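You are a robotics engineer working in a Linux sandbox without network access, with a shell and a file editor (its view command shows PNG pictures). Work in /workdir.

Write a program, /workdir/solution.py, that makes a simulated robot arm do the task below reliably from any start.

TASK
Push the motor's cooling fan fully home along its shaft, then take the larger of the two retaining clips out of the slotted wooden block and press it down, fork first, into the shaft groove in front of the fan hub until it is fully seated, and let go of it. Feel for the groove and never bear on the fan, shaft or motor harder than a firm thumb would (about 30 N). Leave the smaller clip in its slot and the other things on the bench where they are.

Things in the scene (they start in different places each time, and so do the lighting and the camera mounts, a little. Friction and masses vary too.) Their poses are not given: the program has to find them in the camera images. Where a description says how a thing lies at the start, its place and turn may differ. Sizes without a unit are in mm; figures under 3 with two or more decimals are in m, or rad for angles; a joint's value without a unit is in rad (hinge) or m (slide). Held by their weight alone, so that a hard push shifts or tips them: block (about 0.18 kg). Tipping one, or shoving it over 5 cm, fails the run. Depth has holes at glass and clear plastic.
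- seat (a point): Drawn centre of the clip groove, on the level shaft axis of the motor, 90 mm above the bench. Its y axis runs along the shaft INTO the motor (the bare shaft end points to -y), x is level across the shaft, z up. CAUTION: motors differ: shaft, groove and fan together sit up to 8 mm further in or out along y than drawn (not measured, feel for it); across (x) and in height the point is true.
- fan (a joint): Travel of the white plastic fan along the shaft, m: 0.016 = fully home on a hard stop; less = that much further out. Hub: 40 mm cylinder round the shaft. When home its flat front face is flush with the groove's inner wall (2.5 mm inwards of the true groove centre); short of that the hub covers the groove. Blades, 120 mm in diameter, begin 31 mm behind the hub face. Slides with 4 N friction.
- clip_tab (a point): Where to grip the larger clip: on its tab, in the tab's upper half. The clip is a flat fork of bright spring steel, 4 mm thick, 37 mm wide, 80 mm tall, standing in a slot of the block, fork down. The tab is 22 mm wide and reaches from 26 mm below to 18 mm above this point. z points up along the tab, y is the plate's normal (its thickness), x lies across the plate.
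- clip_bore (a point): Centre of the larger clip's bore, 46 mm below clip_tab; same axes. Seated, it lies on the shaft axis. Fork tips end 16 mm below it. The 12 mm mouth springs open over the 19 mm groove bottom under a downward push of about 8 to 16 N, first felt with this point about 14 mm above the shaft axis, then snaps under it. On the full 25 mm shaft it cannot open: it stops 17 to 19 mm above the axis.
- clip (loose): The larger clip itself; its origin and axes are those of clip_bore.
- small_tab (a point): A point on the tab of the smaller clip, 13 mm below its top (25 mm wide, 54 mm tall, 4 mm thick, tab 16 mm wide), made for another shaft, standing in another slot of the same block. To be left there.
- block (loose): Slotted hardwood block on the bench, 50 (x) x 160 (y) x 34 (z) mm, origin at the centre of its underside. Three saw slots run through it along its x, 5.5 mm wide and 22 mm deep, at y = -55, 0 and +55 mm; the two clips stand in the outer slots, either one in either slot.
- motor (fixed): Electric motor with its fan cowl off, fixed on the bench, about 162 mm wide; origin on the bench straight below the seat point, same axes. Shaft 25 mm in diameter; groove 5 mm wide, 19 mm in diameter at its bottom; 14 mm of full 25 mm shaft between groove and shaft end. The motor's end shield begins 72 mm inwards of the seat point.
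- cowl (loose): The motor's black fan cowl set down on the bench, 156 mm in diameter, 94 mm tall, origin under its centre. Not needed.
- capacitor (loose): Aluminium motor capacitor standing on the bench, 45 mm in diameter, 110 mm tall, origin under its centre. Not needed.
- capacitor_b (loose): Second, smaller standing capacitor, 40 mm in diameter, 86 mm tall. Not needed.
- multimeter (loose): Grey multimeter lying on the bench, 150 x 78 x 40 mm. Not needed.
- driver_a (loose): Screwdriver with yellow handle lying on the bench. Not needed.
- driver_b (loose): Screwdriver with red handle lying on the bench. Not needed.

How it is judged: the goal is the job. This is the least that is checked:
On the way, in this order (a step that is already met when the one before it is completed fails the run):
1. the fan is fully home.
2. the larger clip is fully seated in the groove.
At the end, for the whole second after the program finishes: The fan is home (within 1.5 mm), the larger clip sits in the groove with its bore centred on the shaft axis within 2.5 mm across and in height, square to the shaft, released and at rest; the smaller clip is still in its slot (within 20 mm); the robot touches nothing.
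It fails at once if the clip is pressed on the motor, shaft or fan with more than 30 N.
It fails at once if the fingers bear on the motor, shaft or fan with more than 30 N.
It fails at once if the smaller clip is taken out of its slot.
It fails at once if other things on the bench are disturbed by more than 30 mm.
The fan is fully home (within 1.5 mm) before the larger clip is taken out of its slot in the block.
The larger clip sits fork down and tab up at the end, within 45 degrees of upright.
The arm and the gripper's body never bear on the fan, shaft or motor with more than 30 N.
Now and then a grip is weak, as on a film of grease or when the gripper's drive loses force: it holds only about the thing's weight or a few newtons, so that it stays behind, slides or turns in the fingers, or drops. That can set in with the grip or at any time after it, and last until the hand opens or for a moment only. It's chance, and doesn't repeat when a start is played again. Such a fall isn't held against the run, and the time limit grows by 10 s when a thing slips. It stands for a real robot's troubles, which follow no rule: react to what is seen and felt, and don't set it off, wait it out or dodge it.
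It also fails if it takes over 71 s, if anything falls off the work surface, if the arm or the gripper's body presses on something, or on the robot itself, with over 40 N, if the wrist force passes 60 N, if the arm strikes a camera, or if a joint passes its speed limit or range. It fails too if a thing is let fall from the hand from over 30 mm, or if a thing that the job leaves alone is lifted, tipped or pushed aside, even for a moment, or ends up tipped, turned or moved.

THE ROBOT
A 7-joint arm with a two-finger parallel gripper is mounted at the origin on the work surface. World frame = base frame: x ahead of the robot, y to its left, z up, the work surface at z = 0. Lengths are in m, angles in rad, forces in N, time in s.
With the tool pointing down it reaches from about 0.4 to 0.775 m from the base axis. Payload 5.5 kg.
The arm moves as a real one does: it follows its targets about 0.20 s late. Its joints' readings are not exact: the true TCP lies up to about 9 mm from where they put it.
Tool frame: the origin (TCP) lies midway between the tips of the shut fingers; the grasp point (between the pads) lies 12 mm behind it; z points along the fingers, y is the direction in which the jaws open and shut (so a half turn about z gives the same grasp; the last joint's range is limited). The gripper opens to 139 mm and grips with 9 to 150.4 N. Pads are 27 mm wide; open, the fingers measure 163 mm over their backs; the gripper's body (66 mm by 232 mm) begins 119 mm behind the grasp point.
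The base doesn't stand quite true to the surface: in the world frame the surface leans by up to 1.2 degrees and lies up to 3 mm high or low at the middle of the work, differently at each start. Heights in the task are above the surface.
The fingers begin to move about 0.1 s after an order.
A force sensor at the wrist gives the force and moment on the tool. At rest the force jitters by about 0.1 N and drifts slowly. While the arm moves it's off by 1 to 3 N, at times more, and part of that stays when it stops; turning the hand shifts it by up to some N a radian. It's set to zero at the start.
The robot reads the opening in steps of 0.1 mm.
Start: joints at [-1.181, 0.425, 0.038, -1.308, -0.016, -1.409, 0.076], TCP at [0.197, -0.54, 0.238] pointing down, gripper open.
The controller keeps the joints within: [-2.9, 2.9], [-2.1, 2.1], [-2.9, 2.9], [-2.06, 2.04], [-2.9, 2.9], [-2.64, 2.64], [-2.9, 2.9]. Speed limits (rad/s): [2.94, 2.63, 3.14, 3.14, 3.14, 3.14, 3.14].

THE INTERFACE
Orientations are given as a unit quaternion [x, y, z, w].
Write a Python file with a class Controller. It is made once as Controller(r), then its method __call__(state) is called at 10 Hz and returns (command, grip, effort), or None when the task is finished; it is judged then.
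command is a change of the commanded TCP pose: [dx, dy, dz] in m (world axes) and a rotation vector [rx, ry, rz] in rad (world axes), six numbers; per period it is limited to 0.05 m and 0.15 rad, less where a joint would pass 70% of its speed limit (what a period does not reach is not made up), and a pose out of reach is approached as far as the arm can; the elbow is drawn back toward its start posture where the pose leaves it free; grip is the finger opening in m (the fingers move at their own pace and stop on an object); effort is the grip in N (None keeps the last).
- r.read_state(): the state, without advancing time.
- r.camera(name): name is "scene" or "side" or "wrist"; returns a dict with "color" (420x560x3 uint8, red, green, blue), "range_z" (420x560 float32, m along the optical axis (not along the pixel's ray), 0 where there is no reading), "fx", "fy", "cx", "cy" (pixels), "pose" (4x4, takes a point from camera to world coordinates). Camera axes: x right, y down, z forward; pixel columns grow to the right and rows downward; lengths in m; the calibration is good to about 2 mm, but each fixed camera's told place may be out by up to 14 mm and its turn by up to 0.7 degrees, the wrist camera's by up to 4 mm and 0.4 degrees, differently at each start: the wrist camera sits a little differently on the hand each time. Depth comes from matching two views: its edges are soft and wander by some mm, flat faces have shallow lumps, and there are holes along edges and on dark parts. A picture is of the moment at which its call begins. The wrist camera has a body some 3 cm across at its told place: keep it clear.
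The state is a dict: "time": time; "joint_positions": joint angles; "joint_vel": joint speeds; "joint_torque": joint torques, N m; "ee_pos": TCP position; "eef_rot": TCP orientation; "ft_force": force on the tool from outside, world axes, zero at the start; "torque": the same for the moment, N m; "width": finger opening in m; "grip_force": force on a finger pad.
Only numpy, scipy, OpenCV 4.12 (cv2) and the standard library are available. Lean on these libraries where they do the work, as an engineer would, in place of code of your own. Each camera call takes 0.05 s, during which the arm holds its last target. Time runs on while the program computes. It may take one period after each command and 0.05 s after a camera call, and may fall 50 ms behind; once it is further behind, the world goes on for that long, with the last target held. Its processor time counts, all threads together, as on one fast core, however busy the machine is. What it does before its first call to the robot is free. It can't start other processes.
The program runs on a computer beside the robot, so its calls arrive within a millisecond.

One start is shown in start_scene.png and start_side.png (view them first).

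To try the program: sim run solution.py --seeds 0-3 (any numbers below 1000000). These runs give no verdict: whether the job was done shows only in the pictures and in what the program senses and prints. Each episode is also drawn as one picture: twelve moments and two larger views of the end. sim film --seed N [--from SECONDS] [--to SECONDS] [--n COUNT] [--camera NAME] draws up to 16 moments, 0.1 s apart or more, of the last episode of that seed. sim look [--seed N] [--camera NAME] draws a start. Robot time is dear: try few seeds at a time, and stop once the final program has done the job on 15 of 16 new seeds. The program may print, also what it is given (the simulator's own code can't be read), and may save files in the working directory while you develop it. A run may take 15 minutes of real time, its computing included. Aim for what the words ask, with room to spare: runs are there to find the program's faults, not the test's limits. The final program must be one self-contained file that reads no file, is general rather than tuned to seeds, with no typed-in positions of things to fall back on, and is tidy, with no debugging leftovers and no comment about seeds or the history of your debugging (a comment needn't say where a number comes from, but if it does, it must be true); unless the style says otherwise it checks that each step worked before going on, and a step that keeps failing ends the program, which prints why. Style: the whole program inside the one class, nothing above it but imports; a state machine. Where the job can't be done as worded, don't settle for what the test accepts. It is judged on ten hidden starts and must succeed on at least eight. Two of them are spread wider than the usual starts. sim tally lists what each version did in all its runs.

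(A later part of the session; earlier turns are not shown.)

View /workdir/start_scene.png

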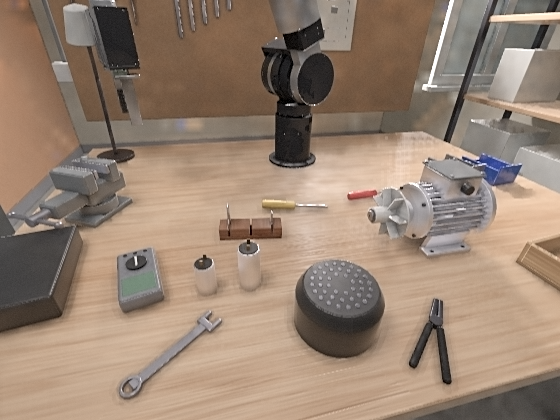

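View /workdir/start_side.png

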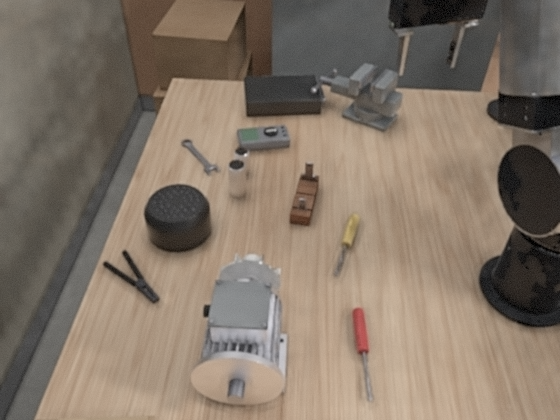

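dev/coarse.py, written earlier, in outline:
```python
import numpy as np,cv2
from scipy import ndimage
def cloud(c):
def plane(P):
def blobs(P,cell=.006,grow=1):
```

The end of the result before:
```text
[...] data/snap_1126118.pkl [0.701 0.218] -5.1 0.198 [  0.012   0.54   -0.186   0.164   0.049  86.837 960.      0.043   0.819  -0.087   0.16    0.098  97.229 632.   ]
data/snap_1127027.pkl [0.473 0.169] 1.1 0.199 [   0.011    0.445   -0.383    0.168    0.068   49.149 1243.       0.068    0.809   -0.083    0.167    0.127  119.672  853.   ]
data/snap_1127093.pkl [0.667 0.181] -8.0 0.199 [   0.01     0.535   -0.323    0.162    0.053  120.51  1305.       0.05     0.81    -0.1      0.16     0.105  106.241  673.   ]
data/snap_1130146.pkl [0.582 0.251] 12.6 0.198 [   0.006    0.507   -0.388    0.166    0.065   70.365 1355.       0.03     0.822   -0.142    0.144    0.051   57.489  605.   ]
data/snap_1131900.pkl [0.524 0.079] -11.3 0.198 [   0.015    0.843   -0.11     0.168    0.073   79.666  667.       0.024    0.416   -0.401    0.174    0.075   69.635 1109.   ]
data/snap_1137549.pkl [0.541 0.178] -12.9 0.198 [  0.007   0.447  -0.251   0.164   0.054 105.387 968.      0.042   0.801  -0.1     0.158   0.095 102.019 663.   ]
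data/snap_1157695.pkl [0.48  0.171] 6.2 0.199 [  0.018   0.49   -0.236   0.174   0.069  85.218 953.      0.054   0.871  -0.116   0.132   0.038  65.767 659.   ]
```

```bash
cd /workdir; cat > dev/base.py <<'E'
import pickle, time
from scipy.spatial.transform import Rotation as R
class Base:
    def __init__(s,r): s.r=r; s.g=None; s.log=[]; s.shots={}; s.w=0.139; s.e=20
    def __call__(s,st):
        s.st=st
        if s.g is None:
            s.p=np.array(st['ee_pos']); s.R=R.from_quat(st['eef_rot']); s.g=s.run()
        s.log.append((st,s.p.copy()))
        try: c=next(s.g)
        except StopIteration:
            f='/workdir/data/%s_%d.pkl'%(s.tag,int(s.shots['scene'][1]['pose'][0,3]*1e6))
            pickle.dump((s.log,s.shots),open(f,'wb')); print(f); return None
        return c,s.w,s.e
    def step(s,p,Rn=None):
        Rn=s.R if Rn is None else Rn
        c=np.r_[p-s.p,(Rn*s.R.inv()).as_rotvec()]; s.p=np.array(p); s.R=Rn; return c
    def move(s,p,Rn=None,v=.3,w=.9,settle=5):
        Rn=s.R if Rn is None else Rn
        p0,R0=s.p.copy(),s.R; rv=(Rn*R0.inv()).as_rotvec()
        n=int(np.ceil(15*max(np.linalg.norm(p-p0)/v,np.linalg.norm(rv)/w,.15)))
        for i in range(1,n+1):
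            t=i/n;t=t*t*(3-2*t)
            yield s.step(p0+t*(p-p0),R.from_rotvec(t*rv)*R0)
        for i in range(settle): yield np.zeros(6)
    def shot(s,key,name='wrist'):
        st=s.r.read_state(); s.shots[key]=(st,s.r.camera(name)); return s.shots[key][1]
    def down(s,x):
        x=np.r_[x[:2],0];x=x/np.linalg.norm(x);z=np.array([0,0,-1.]);return R.from_matrix(np.c_[x,np.cross(z,x),z])
E
(sed '/^if __name__/,$d' dev/coarse.py; cat dev/base.py; cat <<'E'
class Controller(Base):
    tag='p1'
    def run(s):
        c,ax,h,o=coarse({n:s.shot(n,n) for n in('scene','side')})
        o=[b for b in o if np.hypot(b[1],b[2])<.75][0]
        a=np.radians(o[5]);by=np.array([np.cos(a),np.sin(a),0]);by*=np.sign(by[1]);bx=np.array([by[1],-by[0],0]);b=np.array([o[1],o[2],0])
        s.shot('open');s.w=0.0
        yield from s.move(b-.05*bx+[0,0,.2],s.down(bx)); s.shot('b0')
        yield from s.move(b-.06*bx+[0,0,.12]); s.shot('b1')
        yield from s.move(b-.0*bx+[0,0,.12]); s.shot('b2')
        yield from s.move(b+[0,0,.26],settle=0)
        y=np.r_[ax,0];x=np.array([y[1],-y[0],0]);seat=np.r_[c,0]-.19*y
        yield from s.move(seat-.05*x+.08*y+[0,0,.28],s.down(x)); s.shot('m0')
        yield from s.move(seat-.05*x-.02*y+[0,0,.26],settle=0)
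        yield from s.move(seat-.05*x-.02*y+[0,0,.18]); s.shot('m1')
        yield from s.move(seat-.03*x-.04*y+[0,0,.135]); s.shot('m2'); s.shot('s2','scene')
E
) > dev/probe1.py; sim run dev/probe1.py --seeds 0-2
```

```text
seed 0: ran (13.0 s)
  peaks (forces smoothed over 0.04 s; joint_speed as a share of its limit): {'wrist_N': 2.46, 'joint_speed': 0.43}
  printed:
    /workdir/data/p1_1116950.pkl
seed 1: ran (12.2 s)
  peaks (forces smoothed over 0.04 s; joint_speed as a share of its limit): {'wrist_N': 2.49, 'joint_speed': 0.18}
  printed:
    /workdir/data/p1_1130146.pkl
seed 2: ran (11.3 s)
  peaks (forces smoothed over 0.04 s; joint_speed as a share of its limit): {'wrist_N': 2.39, 'joint_speed': 0.18}
  printed:
    /workdir/data/p1_1131900.pkl
seed 0 drawn, picture: /workdir/pics/film_16_0.png
seed 1 drawn, picture: /workdir/pics/film_16_1.png
seed 2 drawn, picture: /workdir/pics/film_16_2.png
3 run
```

```bash
cd /workdir; cat > dev/v3.py <<'E'
import pickle,glob,numpy as np,cv2,sys
def world(c):
    z=c['range_z'];v,u=np.mgrid[:420,:560]
    return np.stack([(u-c['cx'])/c['fx']*z,(v-c['cy'])/c['fy']*z,z],-1)@c['pose'][:3,:3].T+c['pose'][:3,3]
log,sh=pickle.load(open(sys.argv[1],'rb'))
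rows=[]
for k in sys.argv[2:]:
    c=sh[k][1];P=world(c)
    h=cv2.applyColorMap(np.clip((P[...,2]+.01)/.22*255,0,255).astype(np.uint8),cv2.COLORMAP_TURBO);h[c['range_z']==0]=0
    rows.append(cv2.resize(np.hstack([c['color'][:290,:,::-1],h[:290]]),None,fx=1.6,fy=1.6,interpolation=cv2.INTER_CUBIC))
cv2.imwrite('pics/a.png',np.vstack(rows))
E
python3 dev/v3.py data/p1_1116950.pkl b0 b1 b2; cp pics/a.png pics/b.png; python3 dev/v3.py data/p1_1116950.pkl m0 m1 m2
```

View /workdir/pics/b.png

View /workdir/pics/a.png

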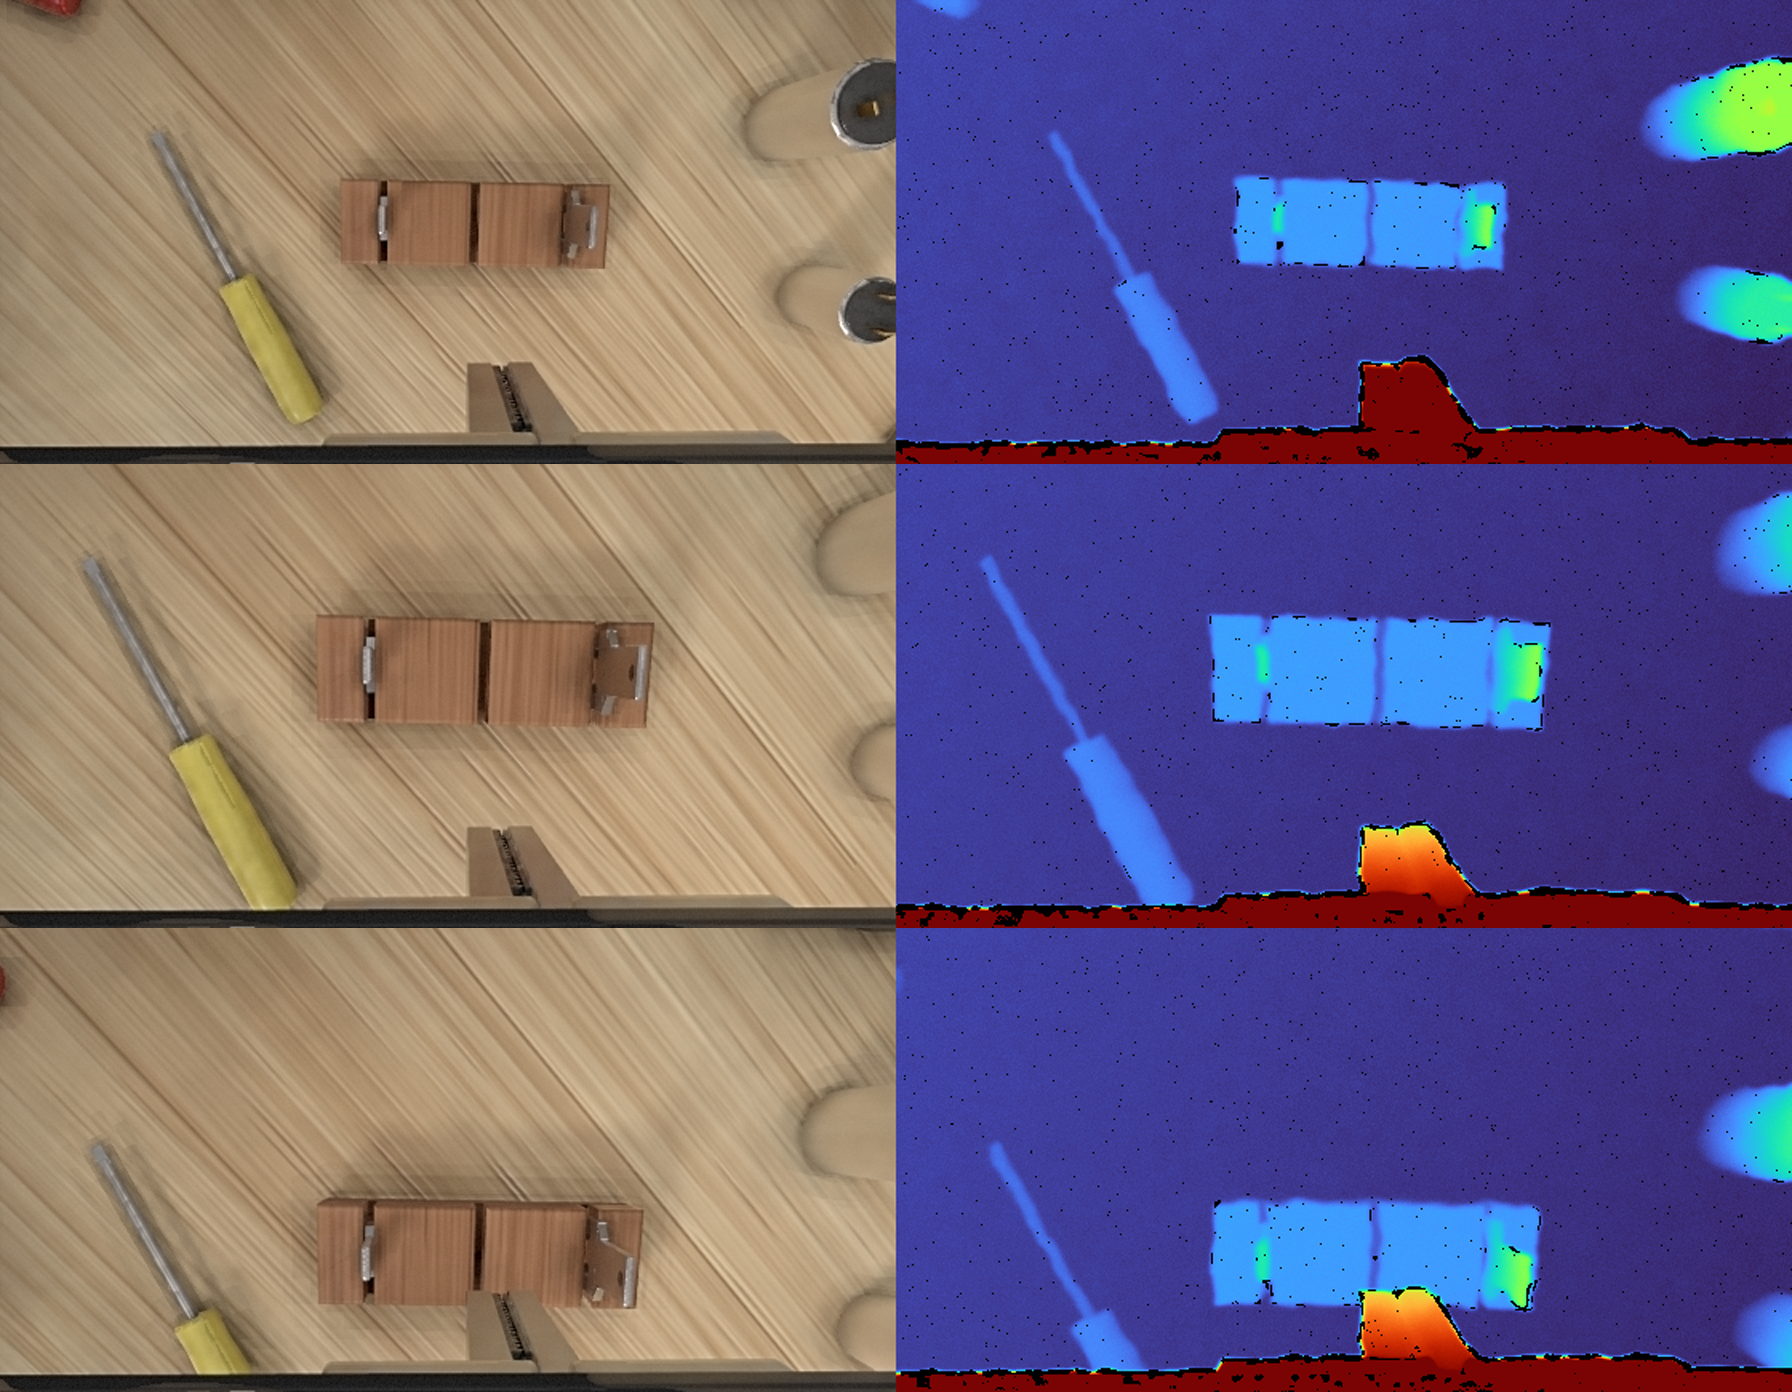

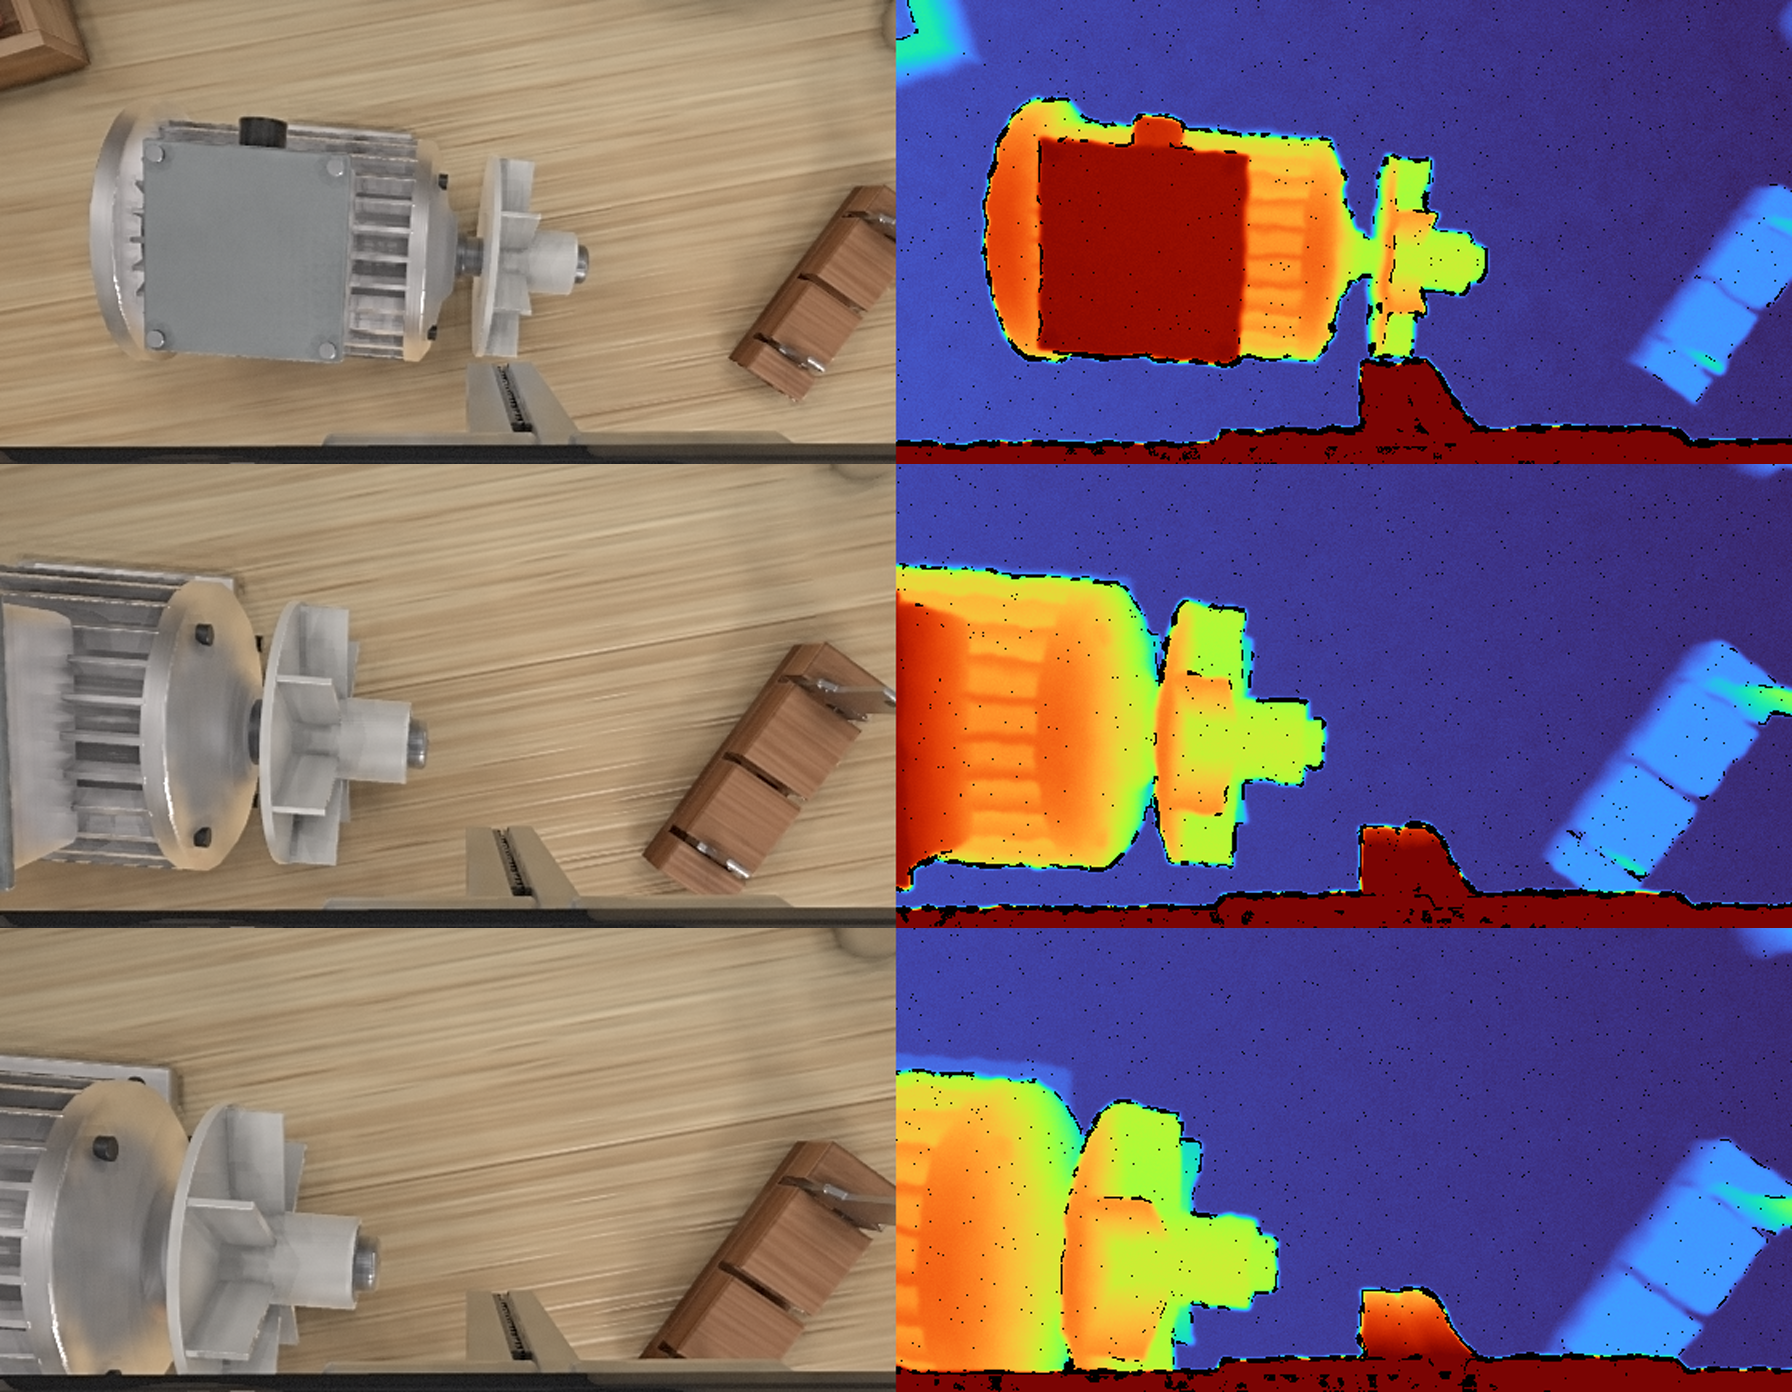

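```bash
cd /workdir; cat > dev/v4.py <<'E'
import pickle,glob,numpy as np,cv2,sys
from scipy.spatial.transform import Rotation as R
np.set_printoptions(precision=2,suppress=True,linewidth=200)
def world(c):
    z=c['range_z'];v,u=np.mgrid[:420,:560]
    return np.stack([(u-c['cx'])/c['fx']*z,(v-c['cy'])/c['fy']*z,z],-1)@c['pose'][:3,:3].T+c['pose'][:3,3]
def scat(P,a,b,lo,hi,s=6,C=None):
    im=np.full((int((hi[1]-lo[1])*s),int((hi[0]-lo[0])*s),3),255,np.uint8)
    for g in range(-300,300,10):
        col=(150,150,255) if g==0 else (225,225,225)
        cv2.line(im,(int((g-lo[0])*s),0),(int((g-lo[0])*s),9999),col);cv2.line(im,(0,int((g-lo[1])*s)),(9999,int((g-lo[1])*s)),col)
    i=((P[:,b]-lo[1])*s).astype(int);j=((P[:,a]-lo[0])*s).astype(int);m=(i>=0)&(j>=0)&(i<im.shape[0])&(j<im.shape[1])
    im[i[m],j[m]]=0 if C is None else C[m]
    return im
if __name__=='__main__':
  rows=[];crops=[]
  for f in sorted(glob.glob('data/p1_*')):
    log,sh=pickle.load(open(f,'rb'));Q=[]
    for k in ('b0','b1','m1','m2'):
        st,c=sh[k];P=(world(c)[c['range_z']>0]-st['ee_pos'])@R.from_quat(st['eef_rot']).as_matrix()*1000
        Q.append(P[(np.abs(P[:,1])<30)&(P[:,2]>-80)&(P[:,2]<20)&(P[:,0]<40)])
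    print({k:c[k] for k in ('fx','cx','cy')},np.round((c['pose'][:3,3]-st['ee_pos'])@R.from_quat(st['eef_rot']).as_matrix()*1000,2))
    P=np.vstack(Q)
    crop=cv2.resize(sh['b1'][1]['color'][205:285,280:380,::-1],None,fx=6,fy=6,interpolation=cv2.INTER_CUBIC)
    rows.append(np.hstack([scat(P,0,2,(-20,-60),(40,20)),scat(P,1,2,(-30,-60),(30,20)),crop]))
  cv2.imwrite('pics/a.png',np.vstack(rows))
E
python3 dev/v4.py
```

View /workdir/pics/a.png

```text
{'fx': 417.3909046615871, 'cx': 277.6965951366142, 'cy': 208.65597115427607} [  68.11  -19.01 -240.55]
{'fx': 417.3909046615871, 'cx': 277.6965951366142, 'cy': 208.65597115427607} [  68.11  -19.   -240.54]
{'fx': 417.3909046615871, 'cx': 277.6965951366142, 'cy': 208.65597115427607} [  68.11  -19.   -240.54]
```

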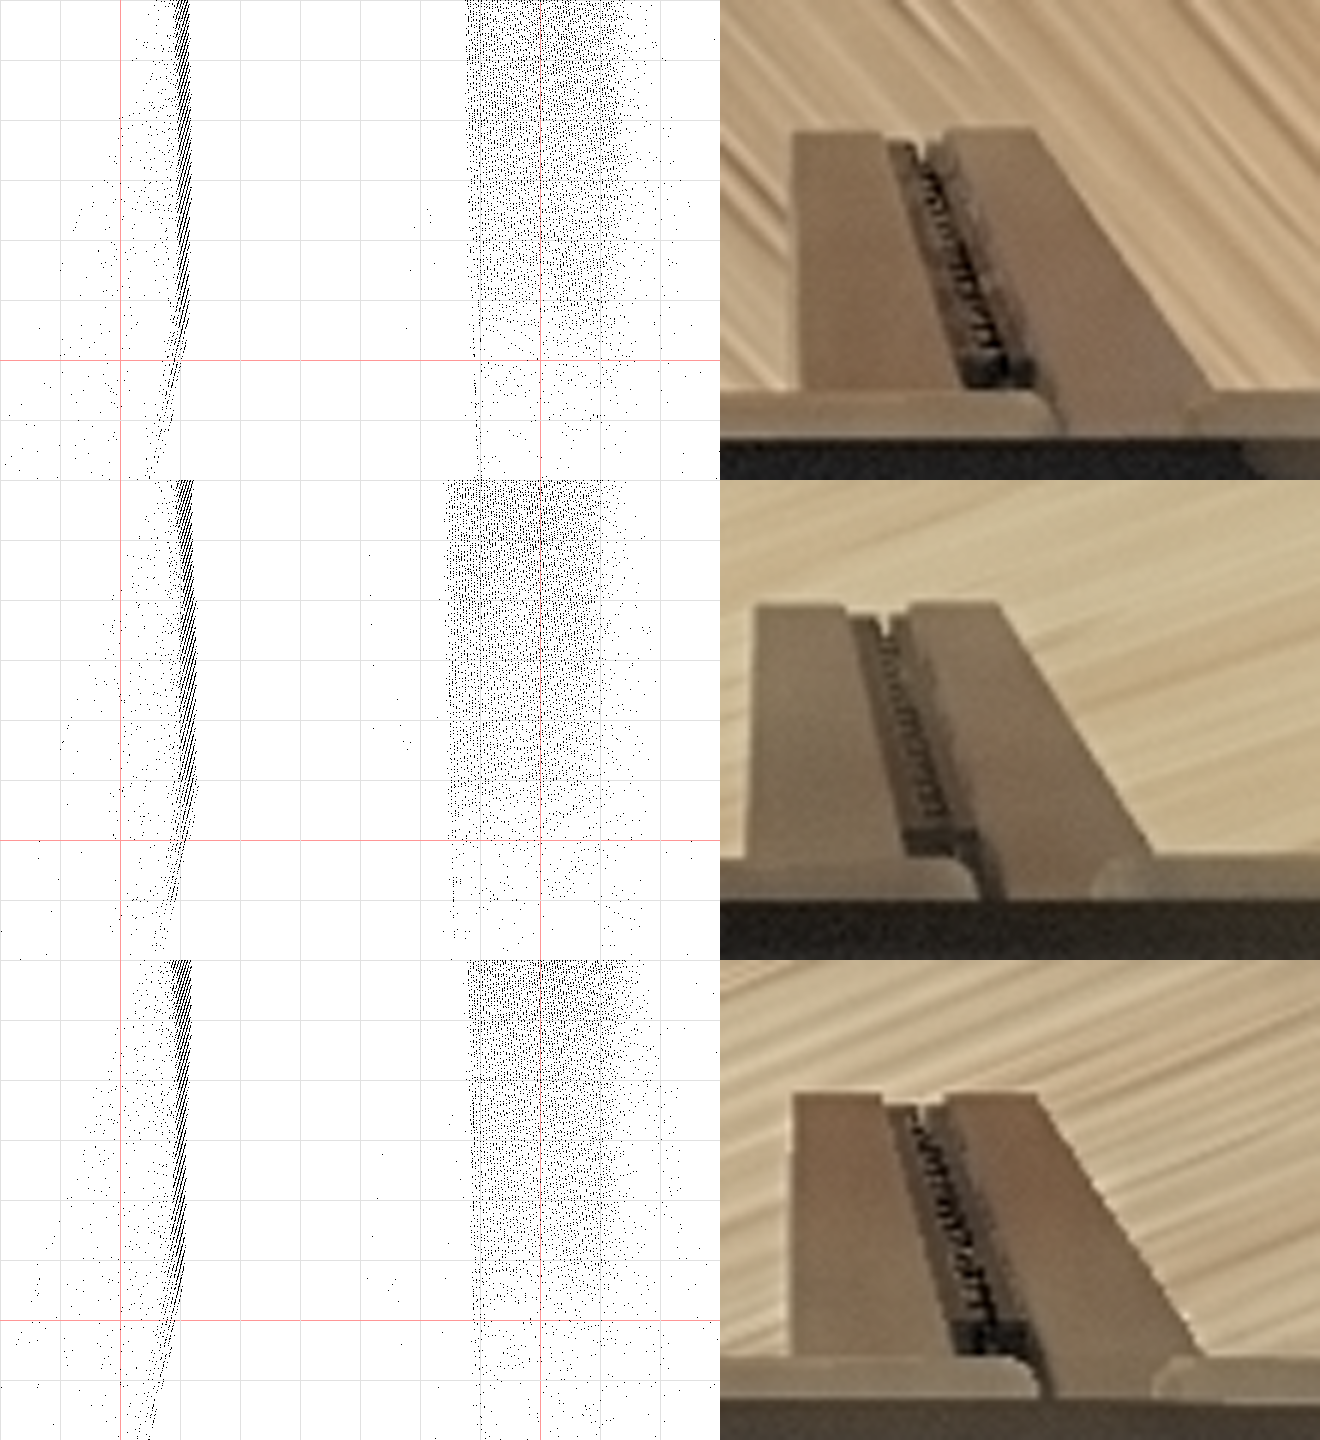

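```bash
cd /workdir; cat > dev/v5.py <<'E'
import sys;sys.path.insert(0,'dev')
from v4 import *
rows=[]
for f in sorted(glob.glob('data/snap_*')):
    st,cams=pickle.load(open(f,'rb'));c=cams['wrist']
    P=(world(c)[c['range_z']>0]-st['ee_pos'])@R.from_quat(st['eef_rot']).as_matrix()*1000
    out=[]
    for sg in(-1,1):
        F=P[(sg*P[:,1]>55)&(sg*P[:,1]<95)&(P[:,2]>-50)&(P[:,2]<-12)&(np.abs(P[:,0])<30)]
        x=np.percentile(F[:,0],85)
        pad=F[(F[:,0]<x-6)&(F[:,0]>x-16)]
        out+=[x,np.median(pad[:,1])]
    print(f,np.array(out),'mid',(out[1]+out[3])/2,'span',out[3]-out[1])
    if len(rows)<3: rows.append(np.hstack([scat(P[(P[:,2]>-50)&(P[:,2]<-12)],1,0,(-100,-30),(100,40),4),scat(P,2,0,(-200,-30),(20,40),4)]))
cv2.imwrite('pics/a.png',np.vstack(rows))
E
python3 dev/v5.py
```

View /workdir/pics/a.png

```text
data/snap_1104751.pkl [ 12.85 -69.53  13.05  68.87] mid -0.3314076247576949 span 138.39811989589435
data/snap_1106467.pkl [  9.81 -67.3   10.06  71.65] mid 2.1720695709270075 span 138.94765250911453
data/snap_1116950.pkl [ 10.75 -67.93  11.21  71.47] mid 1.7703271198864172 span 139.40059596873408
data/snap_1125418.pkl [ 13.07 -67.04  13.05  71.78] mid 2.373023422454253 span 138.81647148898804
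data/snap_1126078.pkl [ 10.98 -71.37  11.35  67.04] mid -2.162351901402289 span 138.41456704640834
data/snap_1126118.pkl [ 13.43 -68.8   13.39  69.76] mid 0.4799834926622708 span 138.5533850936649
data/snap_1127027.pkl [ 12.55 -67.6   12.75  71.05] mid 1.722632523701492 span 138.6531907533319
data/snap_1127093.pkl [ 16.69 -67.27  16.1   70.61] mid 1.666755620740524 span 137.8802313691421
data/snap_1130146.pkl [ 11.34 -71.56  11.95  67.41] mid -2.0753822351424134 span 138.97051516454545
data/snap_1131900.pkl [ 10.61 -68.32  10.18  70.98] mid 1.3298054304445515 span 139.2930491122123
data/snap_1137549.pkl [ 14.38 -69.19  14.91  69.59] mid 0.19880440914690922 span 138.77381998354196
data/snap_1157695.pkl [ 12.92 -69.67  11.92  68.24] mid -0.7157651733400812 span 137.90798888723566
```

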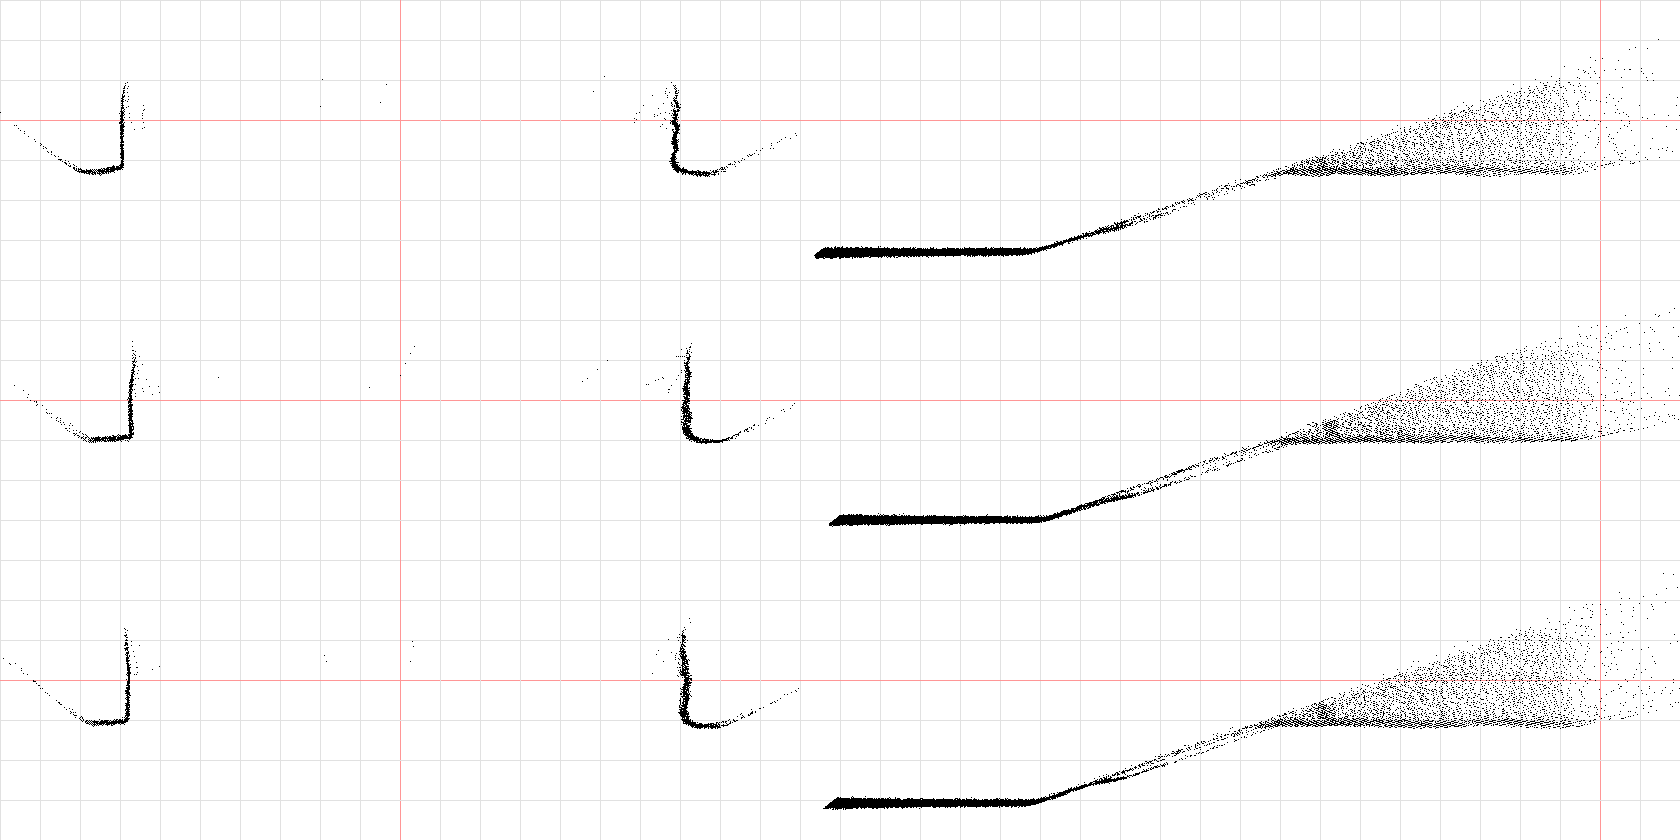

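```bash
cd /workdir; cat > dev/v6.py <<'E'
import sys;sys.path.insert(0,'dev')
from v4 import *
from coarse import plane,blobs,coarse
from scipy.optimize import least_squares
for f in sorted(glob.glob('data/snap_*')):
    st,cams=pickle.load(open(f,'rb'));c=cams['wrist']
    P=(world(c)[c['range_z']>0]-st['ee_pos'])@R.from_quat(st['eef_rot']).as_matrix()*1000
    B=P[(P[:,2]<-148)&(P[:,2]>-190)&(np.abs(P[:,0]-33)<10)]
    k=np.linalg.lstsq(np.c_[B[:,1],B[:,2]+170,np.ones(len(B))],B[:,0],rcond=None)[0]
    out=[]
    for sg in(-1,1):
        F=P[(sg*P[:,1]>55)&(sg*P[:,1]<95)&(P[:,2]>-50)&(P[:,2]<-12)&(np.abs(P[:,0])<30)]
        out+=[np.percentile(F[:,0],85)]
    print('yaw %.2f (fingers %.2f) pitch %.2f (fingers %.2f) x %.2f  finger x %.2f'%(np.degrees(k[0]),np.degrees((out[1]-out[0])/150),np.degrees(k[1]),np.degrees((np.mean(out)-13.5-k[2]+33)/140),k[2]-33,np.mean(out)))
rows=[]
for f in sorted(glob.glob('data/p1_*')):
    log,sh=pickle.load(open(f,'rb'))
    for key in('m0','m1','m2'):
        st,c=sh[key];z=c['range_z'];g=cv2.morphologyEx(z,cv2.MORPH_GRADIENT,np.ones((3,3)))
        P=world(c)[(z>.2)&(g<.006)];k=plane(P);n=np.r_[-k[:2],1];n/=np.linalg.norm(n)
        x=R.from_quat(st['eef_rot']).as_matrix()[:,0];x-=n*(x@n);x/=np.linalg.norm(x);M=np.c_[x,np.cross(n,x),n]
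        o=sh['m0'][0]['ee_pos'].copy();o[2]=o[:2]@k[:2]+k[2]
        Q=(P-o)@M*1000
        if key=='m0':
            T=Q[np.abs(Q[:,2]-199)<4];T=T[max(blobs(T/1000),key=np.sum)];rect=cv2.minAreaRect(T[:,:2].astype(np.float32));print(rect,T.mean(0))
            Q0=Q
        H=Q[(Q[:,2]>95)&(Q[:,2]<116)&(np.abs(Q[:,0]-50)<40)&(Q[:,1]<0)&(Q[:,1]>-120)]
        tip=np.percentile(H[:,1],.2);hub=H[(H[:,1]>tip+14)&(H[:,1]<tip+32)]
        fit=least_squares(lambda p:np.hypot(hub[:,0]-p[0],hub[:,2]-p[1])-20,[np.median(hub[:,0]),90],loss='soft_l1',f_scale=.5)
        print(key,np.degrees(k[:2]),o[2]*1000,'tip',tip,'hub',fit.x,hub[:,1].mean(),np.std(fit.fun),'yaw',np.degrees(np.arctan2(-(T[:,0].mean()-fit.x[0]),T[:,1].mean()-hub[:,1].mean())))
        if key!='m2': rows.append(np.hstack([scat(Q[np.abs(Q[:,0]-fit.x[0])<5],1,2,(-110,80),(40,130),6)[::-1],scat(hub,0,2,(10,80),(90,130),6)[::-1]]))
cv2.imwrite('pics/a.png',np.vstack(rows))
E
python3 dev/v6.py
```

View /workdir/pics/a.png

```text
yaw 0.23 (fingers 0.08) pitch -0.29 (fingers -0.29) x 0.15  finger x 12.95
yaw -0.03 (fingers 0.10) pitch -0.07 (fingers -0.23) x -3.01  finger x 9.93
yaw 0.15 (fingers 0.17) pitch -0.09 (fingers -0.15) x -2.15  finger x 10.98
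yaw 0.01 (fingers -0.01) pitch 0.20 (fingers 0.00) x -0.45  finger x 13.06
yaw 0.13 (fingers 0.14) pitch 0.11 (fingers -0.10) x -2.10  finger x 11.17
yaw 0.08 (fingers -0.01) pitch -0.08 (fingers -0.19) x 0.38  finger x 13.41
yaw 0.10 (fingers 0.08) pitch -0.04 (fingers -0.27) x -0.18  finger x 12.65
yaw -0.17 (fingers -0.23) pitch 0.02 (fingers -0.00) x 2.90  finger x 16.39
yaw 0.13 (fingers 0.23) pitch -0.06 (fingers -0.14) x -1.51  finger x 11.64
yaw -0.14 (fingers -0.17) pitch 0.02 (fingers -0.07) x -2.94  finger x 10.40
yaw 0.20 (fingers 0.20) pitch -0.07 (fingers -0.09) x 1.36  finger x 14.65
yaw -0.20 (fingers -0.38) pitch -0.04 (fingers -0.08) x -0.88  finger x 12.42
((44.325775146484375, 116.38880920410156), (93.50331115722656, 97.77887725830078), 86.24678802490234) [ 45.57 116.43 199.61]
m0 [-0.16  1.03] 2.9391517853675713 tip -67.69251412523981 hub [32.41 90.34] -44.88319534463334 0.7461487866549631 yaw -4.663882401169783
m1 [-0.15  1.03] 3.9619679985155476 tip -67.36651552047725 hub [32.91 90.18] -44.56825687899505 0.7070201278221528 yaw -4.4979896681805815
m2 [-0.14  1.04] 4.203102180832214 tip -69.32940019698293 hub [32.99 90.27] -46.46820109938684 0.6589873825379987 yaw -4.415783411821425
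((43.61906051635742, 119.70472717285156), (93.68223571777344, 97.51060485839844), 89.97664642333984) [ 44.09 119.3  199.63]
m0 [-1.2   0.11] -4.494879084153578 tip -68.7392264450276 hub [43.78 90.19] -46.50448515699524 0.902963809512036 yaw -0.1090004883978903
m1 [-1.17  0.12] -3.893716244091297 tip -72.34832018457071 hub [44.52 90.22] -49.51151165266912 0.7017544427774955 yaw 0.14488741800745714
m2 [-1.17  0.13] -3.7219551438367184 tip -74.02683129113285 hub [44.85 90.17] -50.91885639378827 0.6422440618823906 yaw 0.2559289645250977
((34.96186447143555, 102.365234375), (93.3482437133789, 97.28514862060547), 88.46719360351562) [ 36.58 102.31 199.28]
m0 [0.09 0.72] -2.2202689760038568 tip -82.91906258240242 hub [32.46 89.87] -60.6545662858214 0.7771297471647628 yaw -1.448288387934632
m1 [0.11 0.72] -2.2803416178564726 tip -85.36493328769457 hub [33.46 90.07] -62.05073947031075 0.6458870951742713 yaw -1.087194266053929
m2 [0.1  0.72] -2.333778945441802 tip -85.705213704993 hub [33.9 90. ] -62.711443390770846 0.6280082340610441 yaw -0.9308402726743523
```

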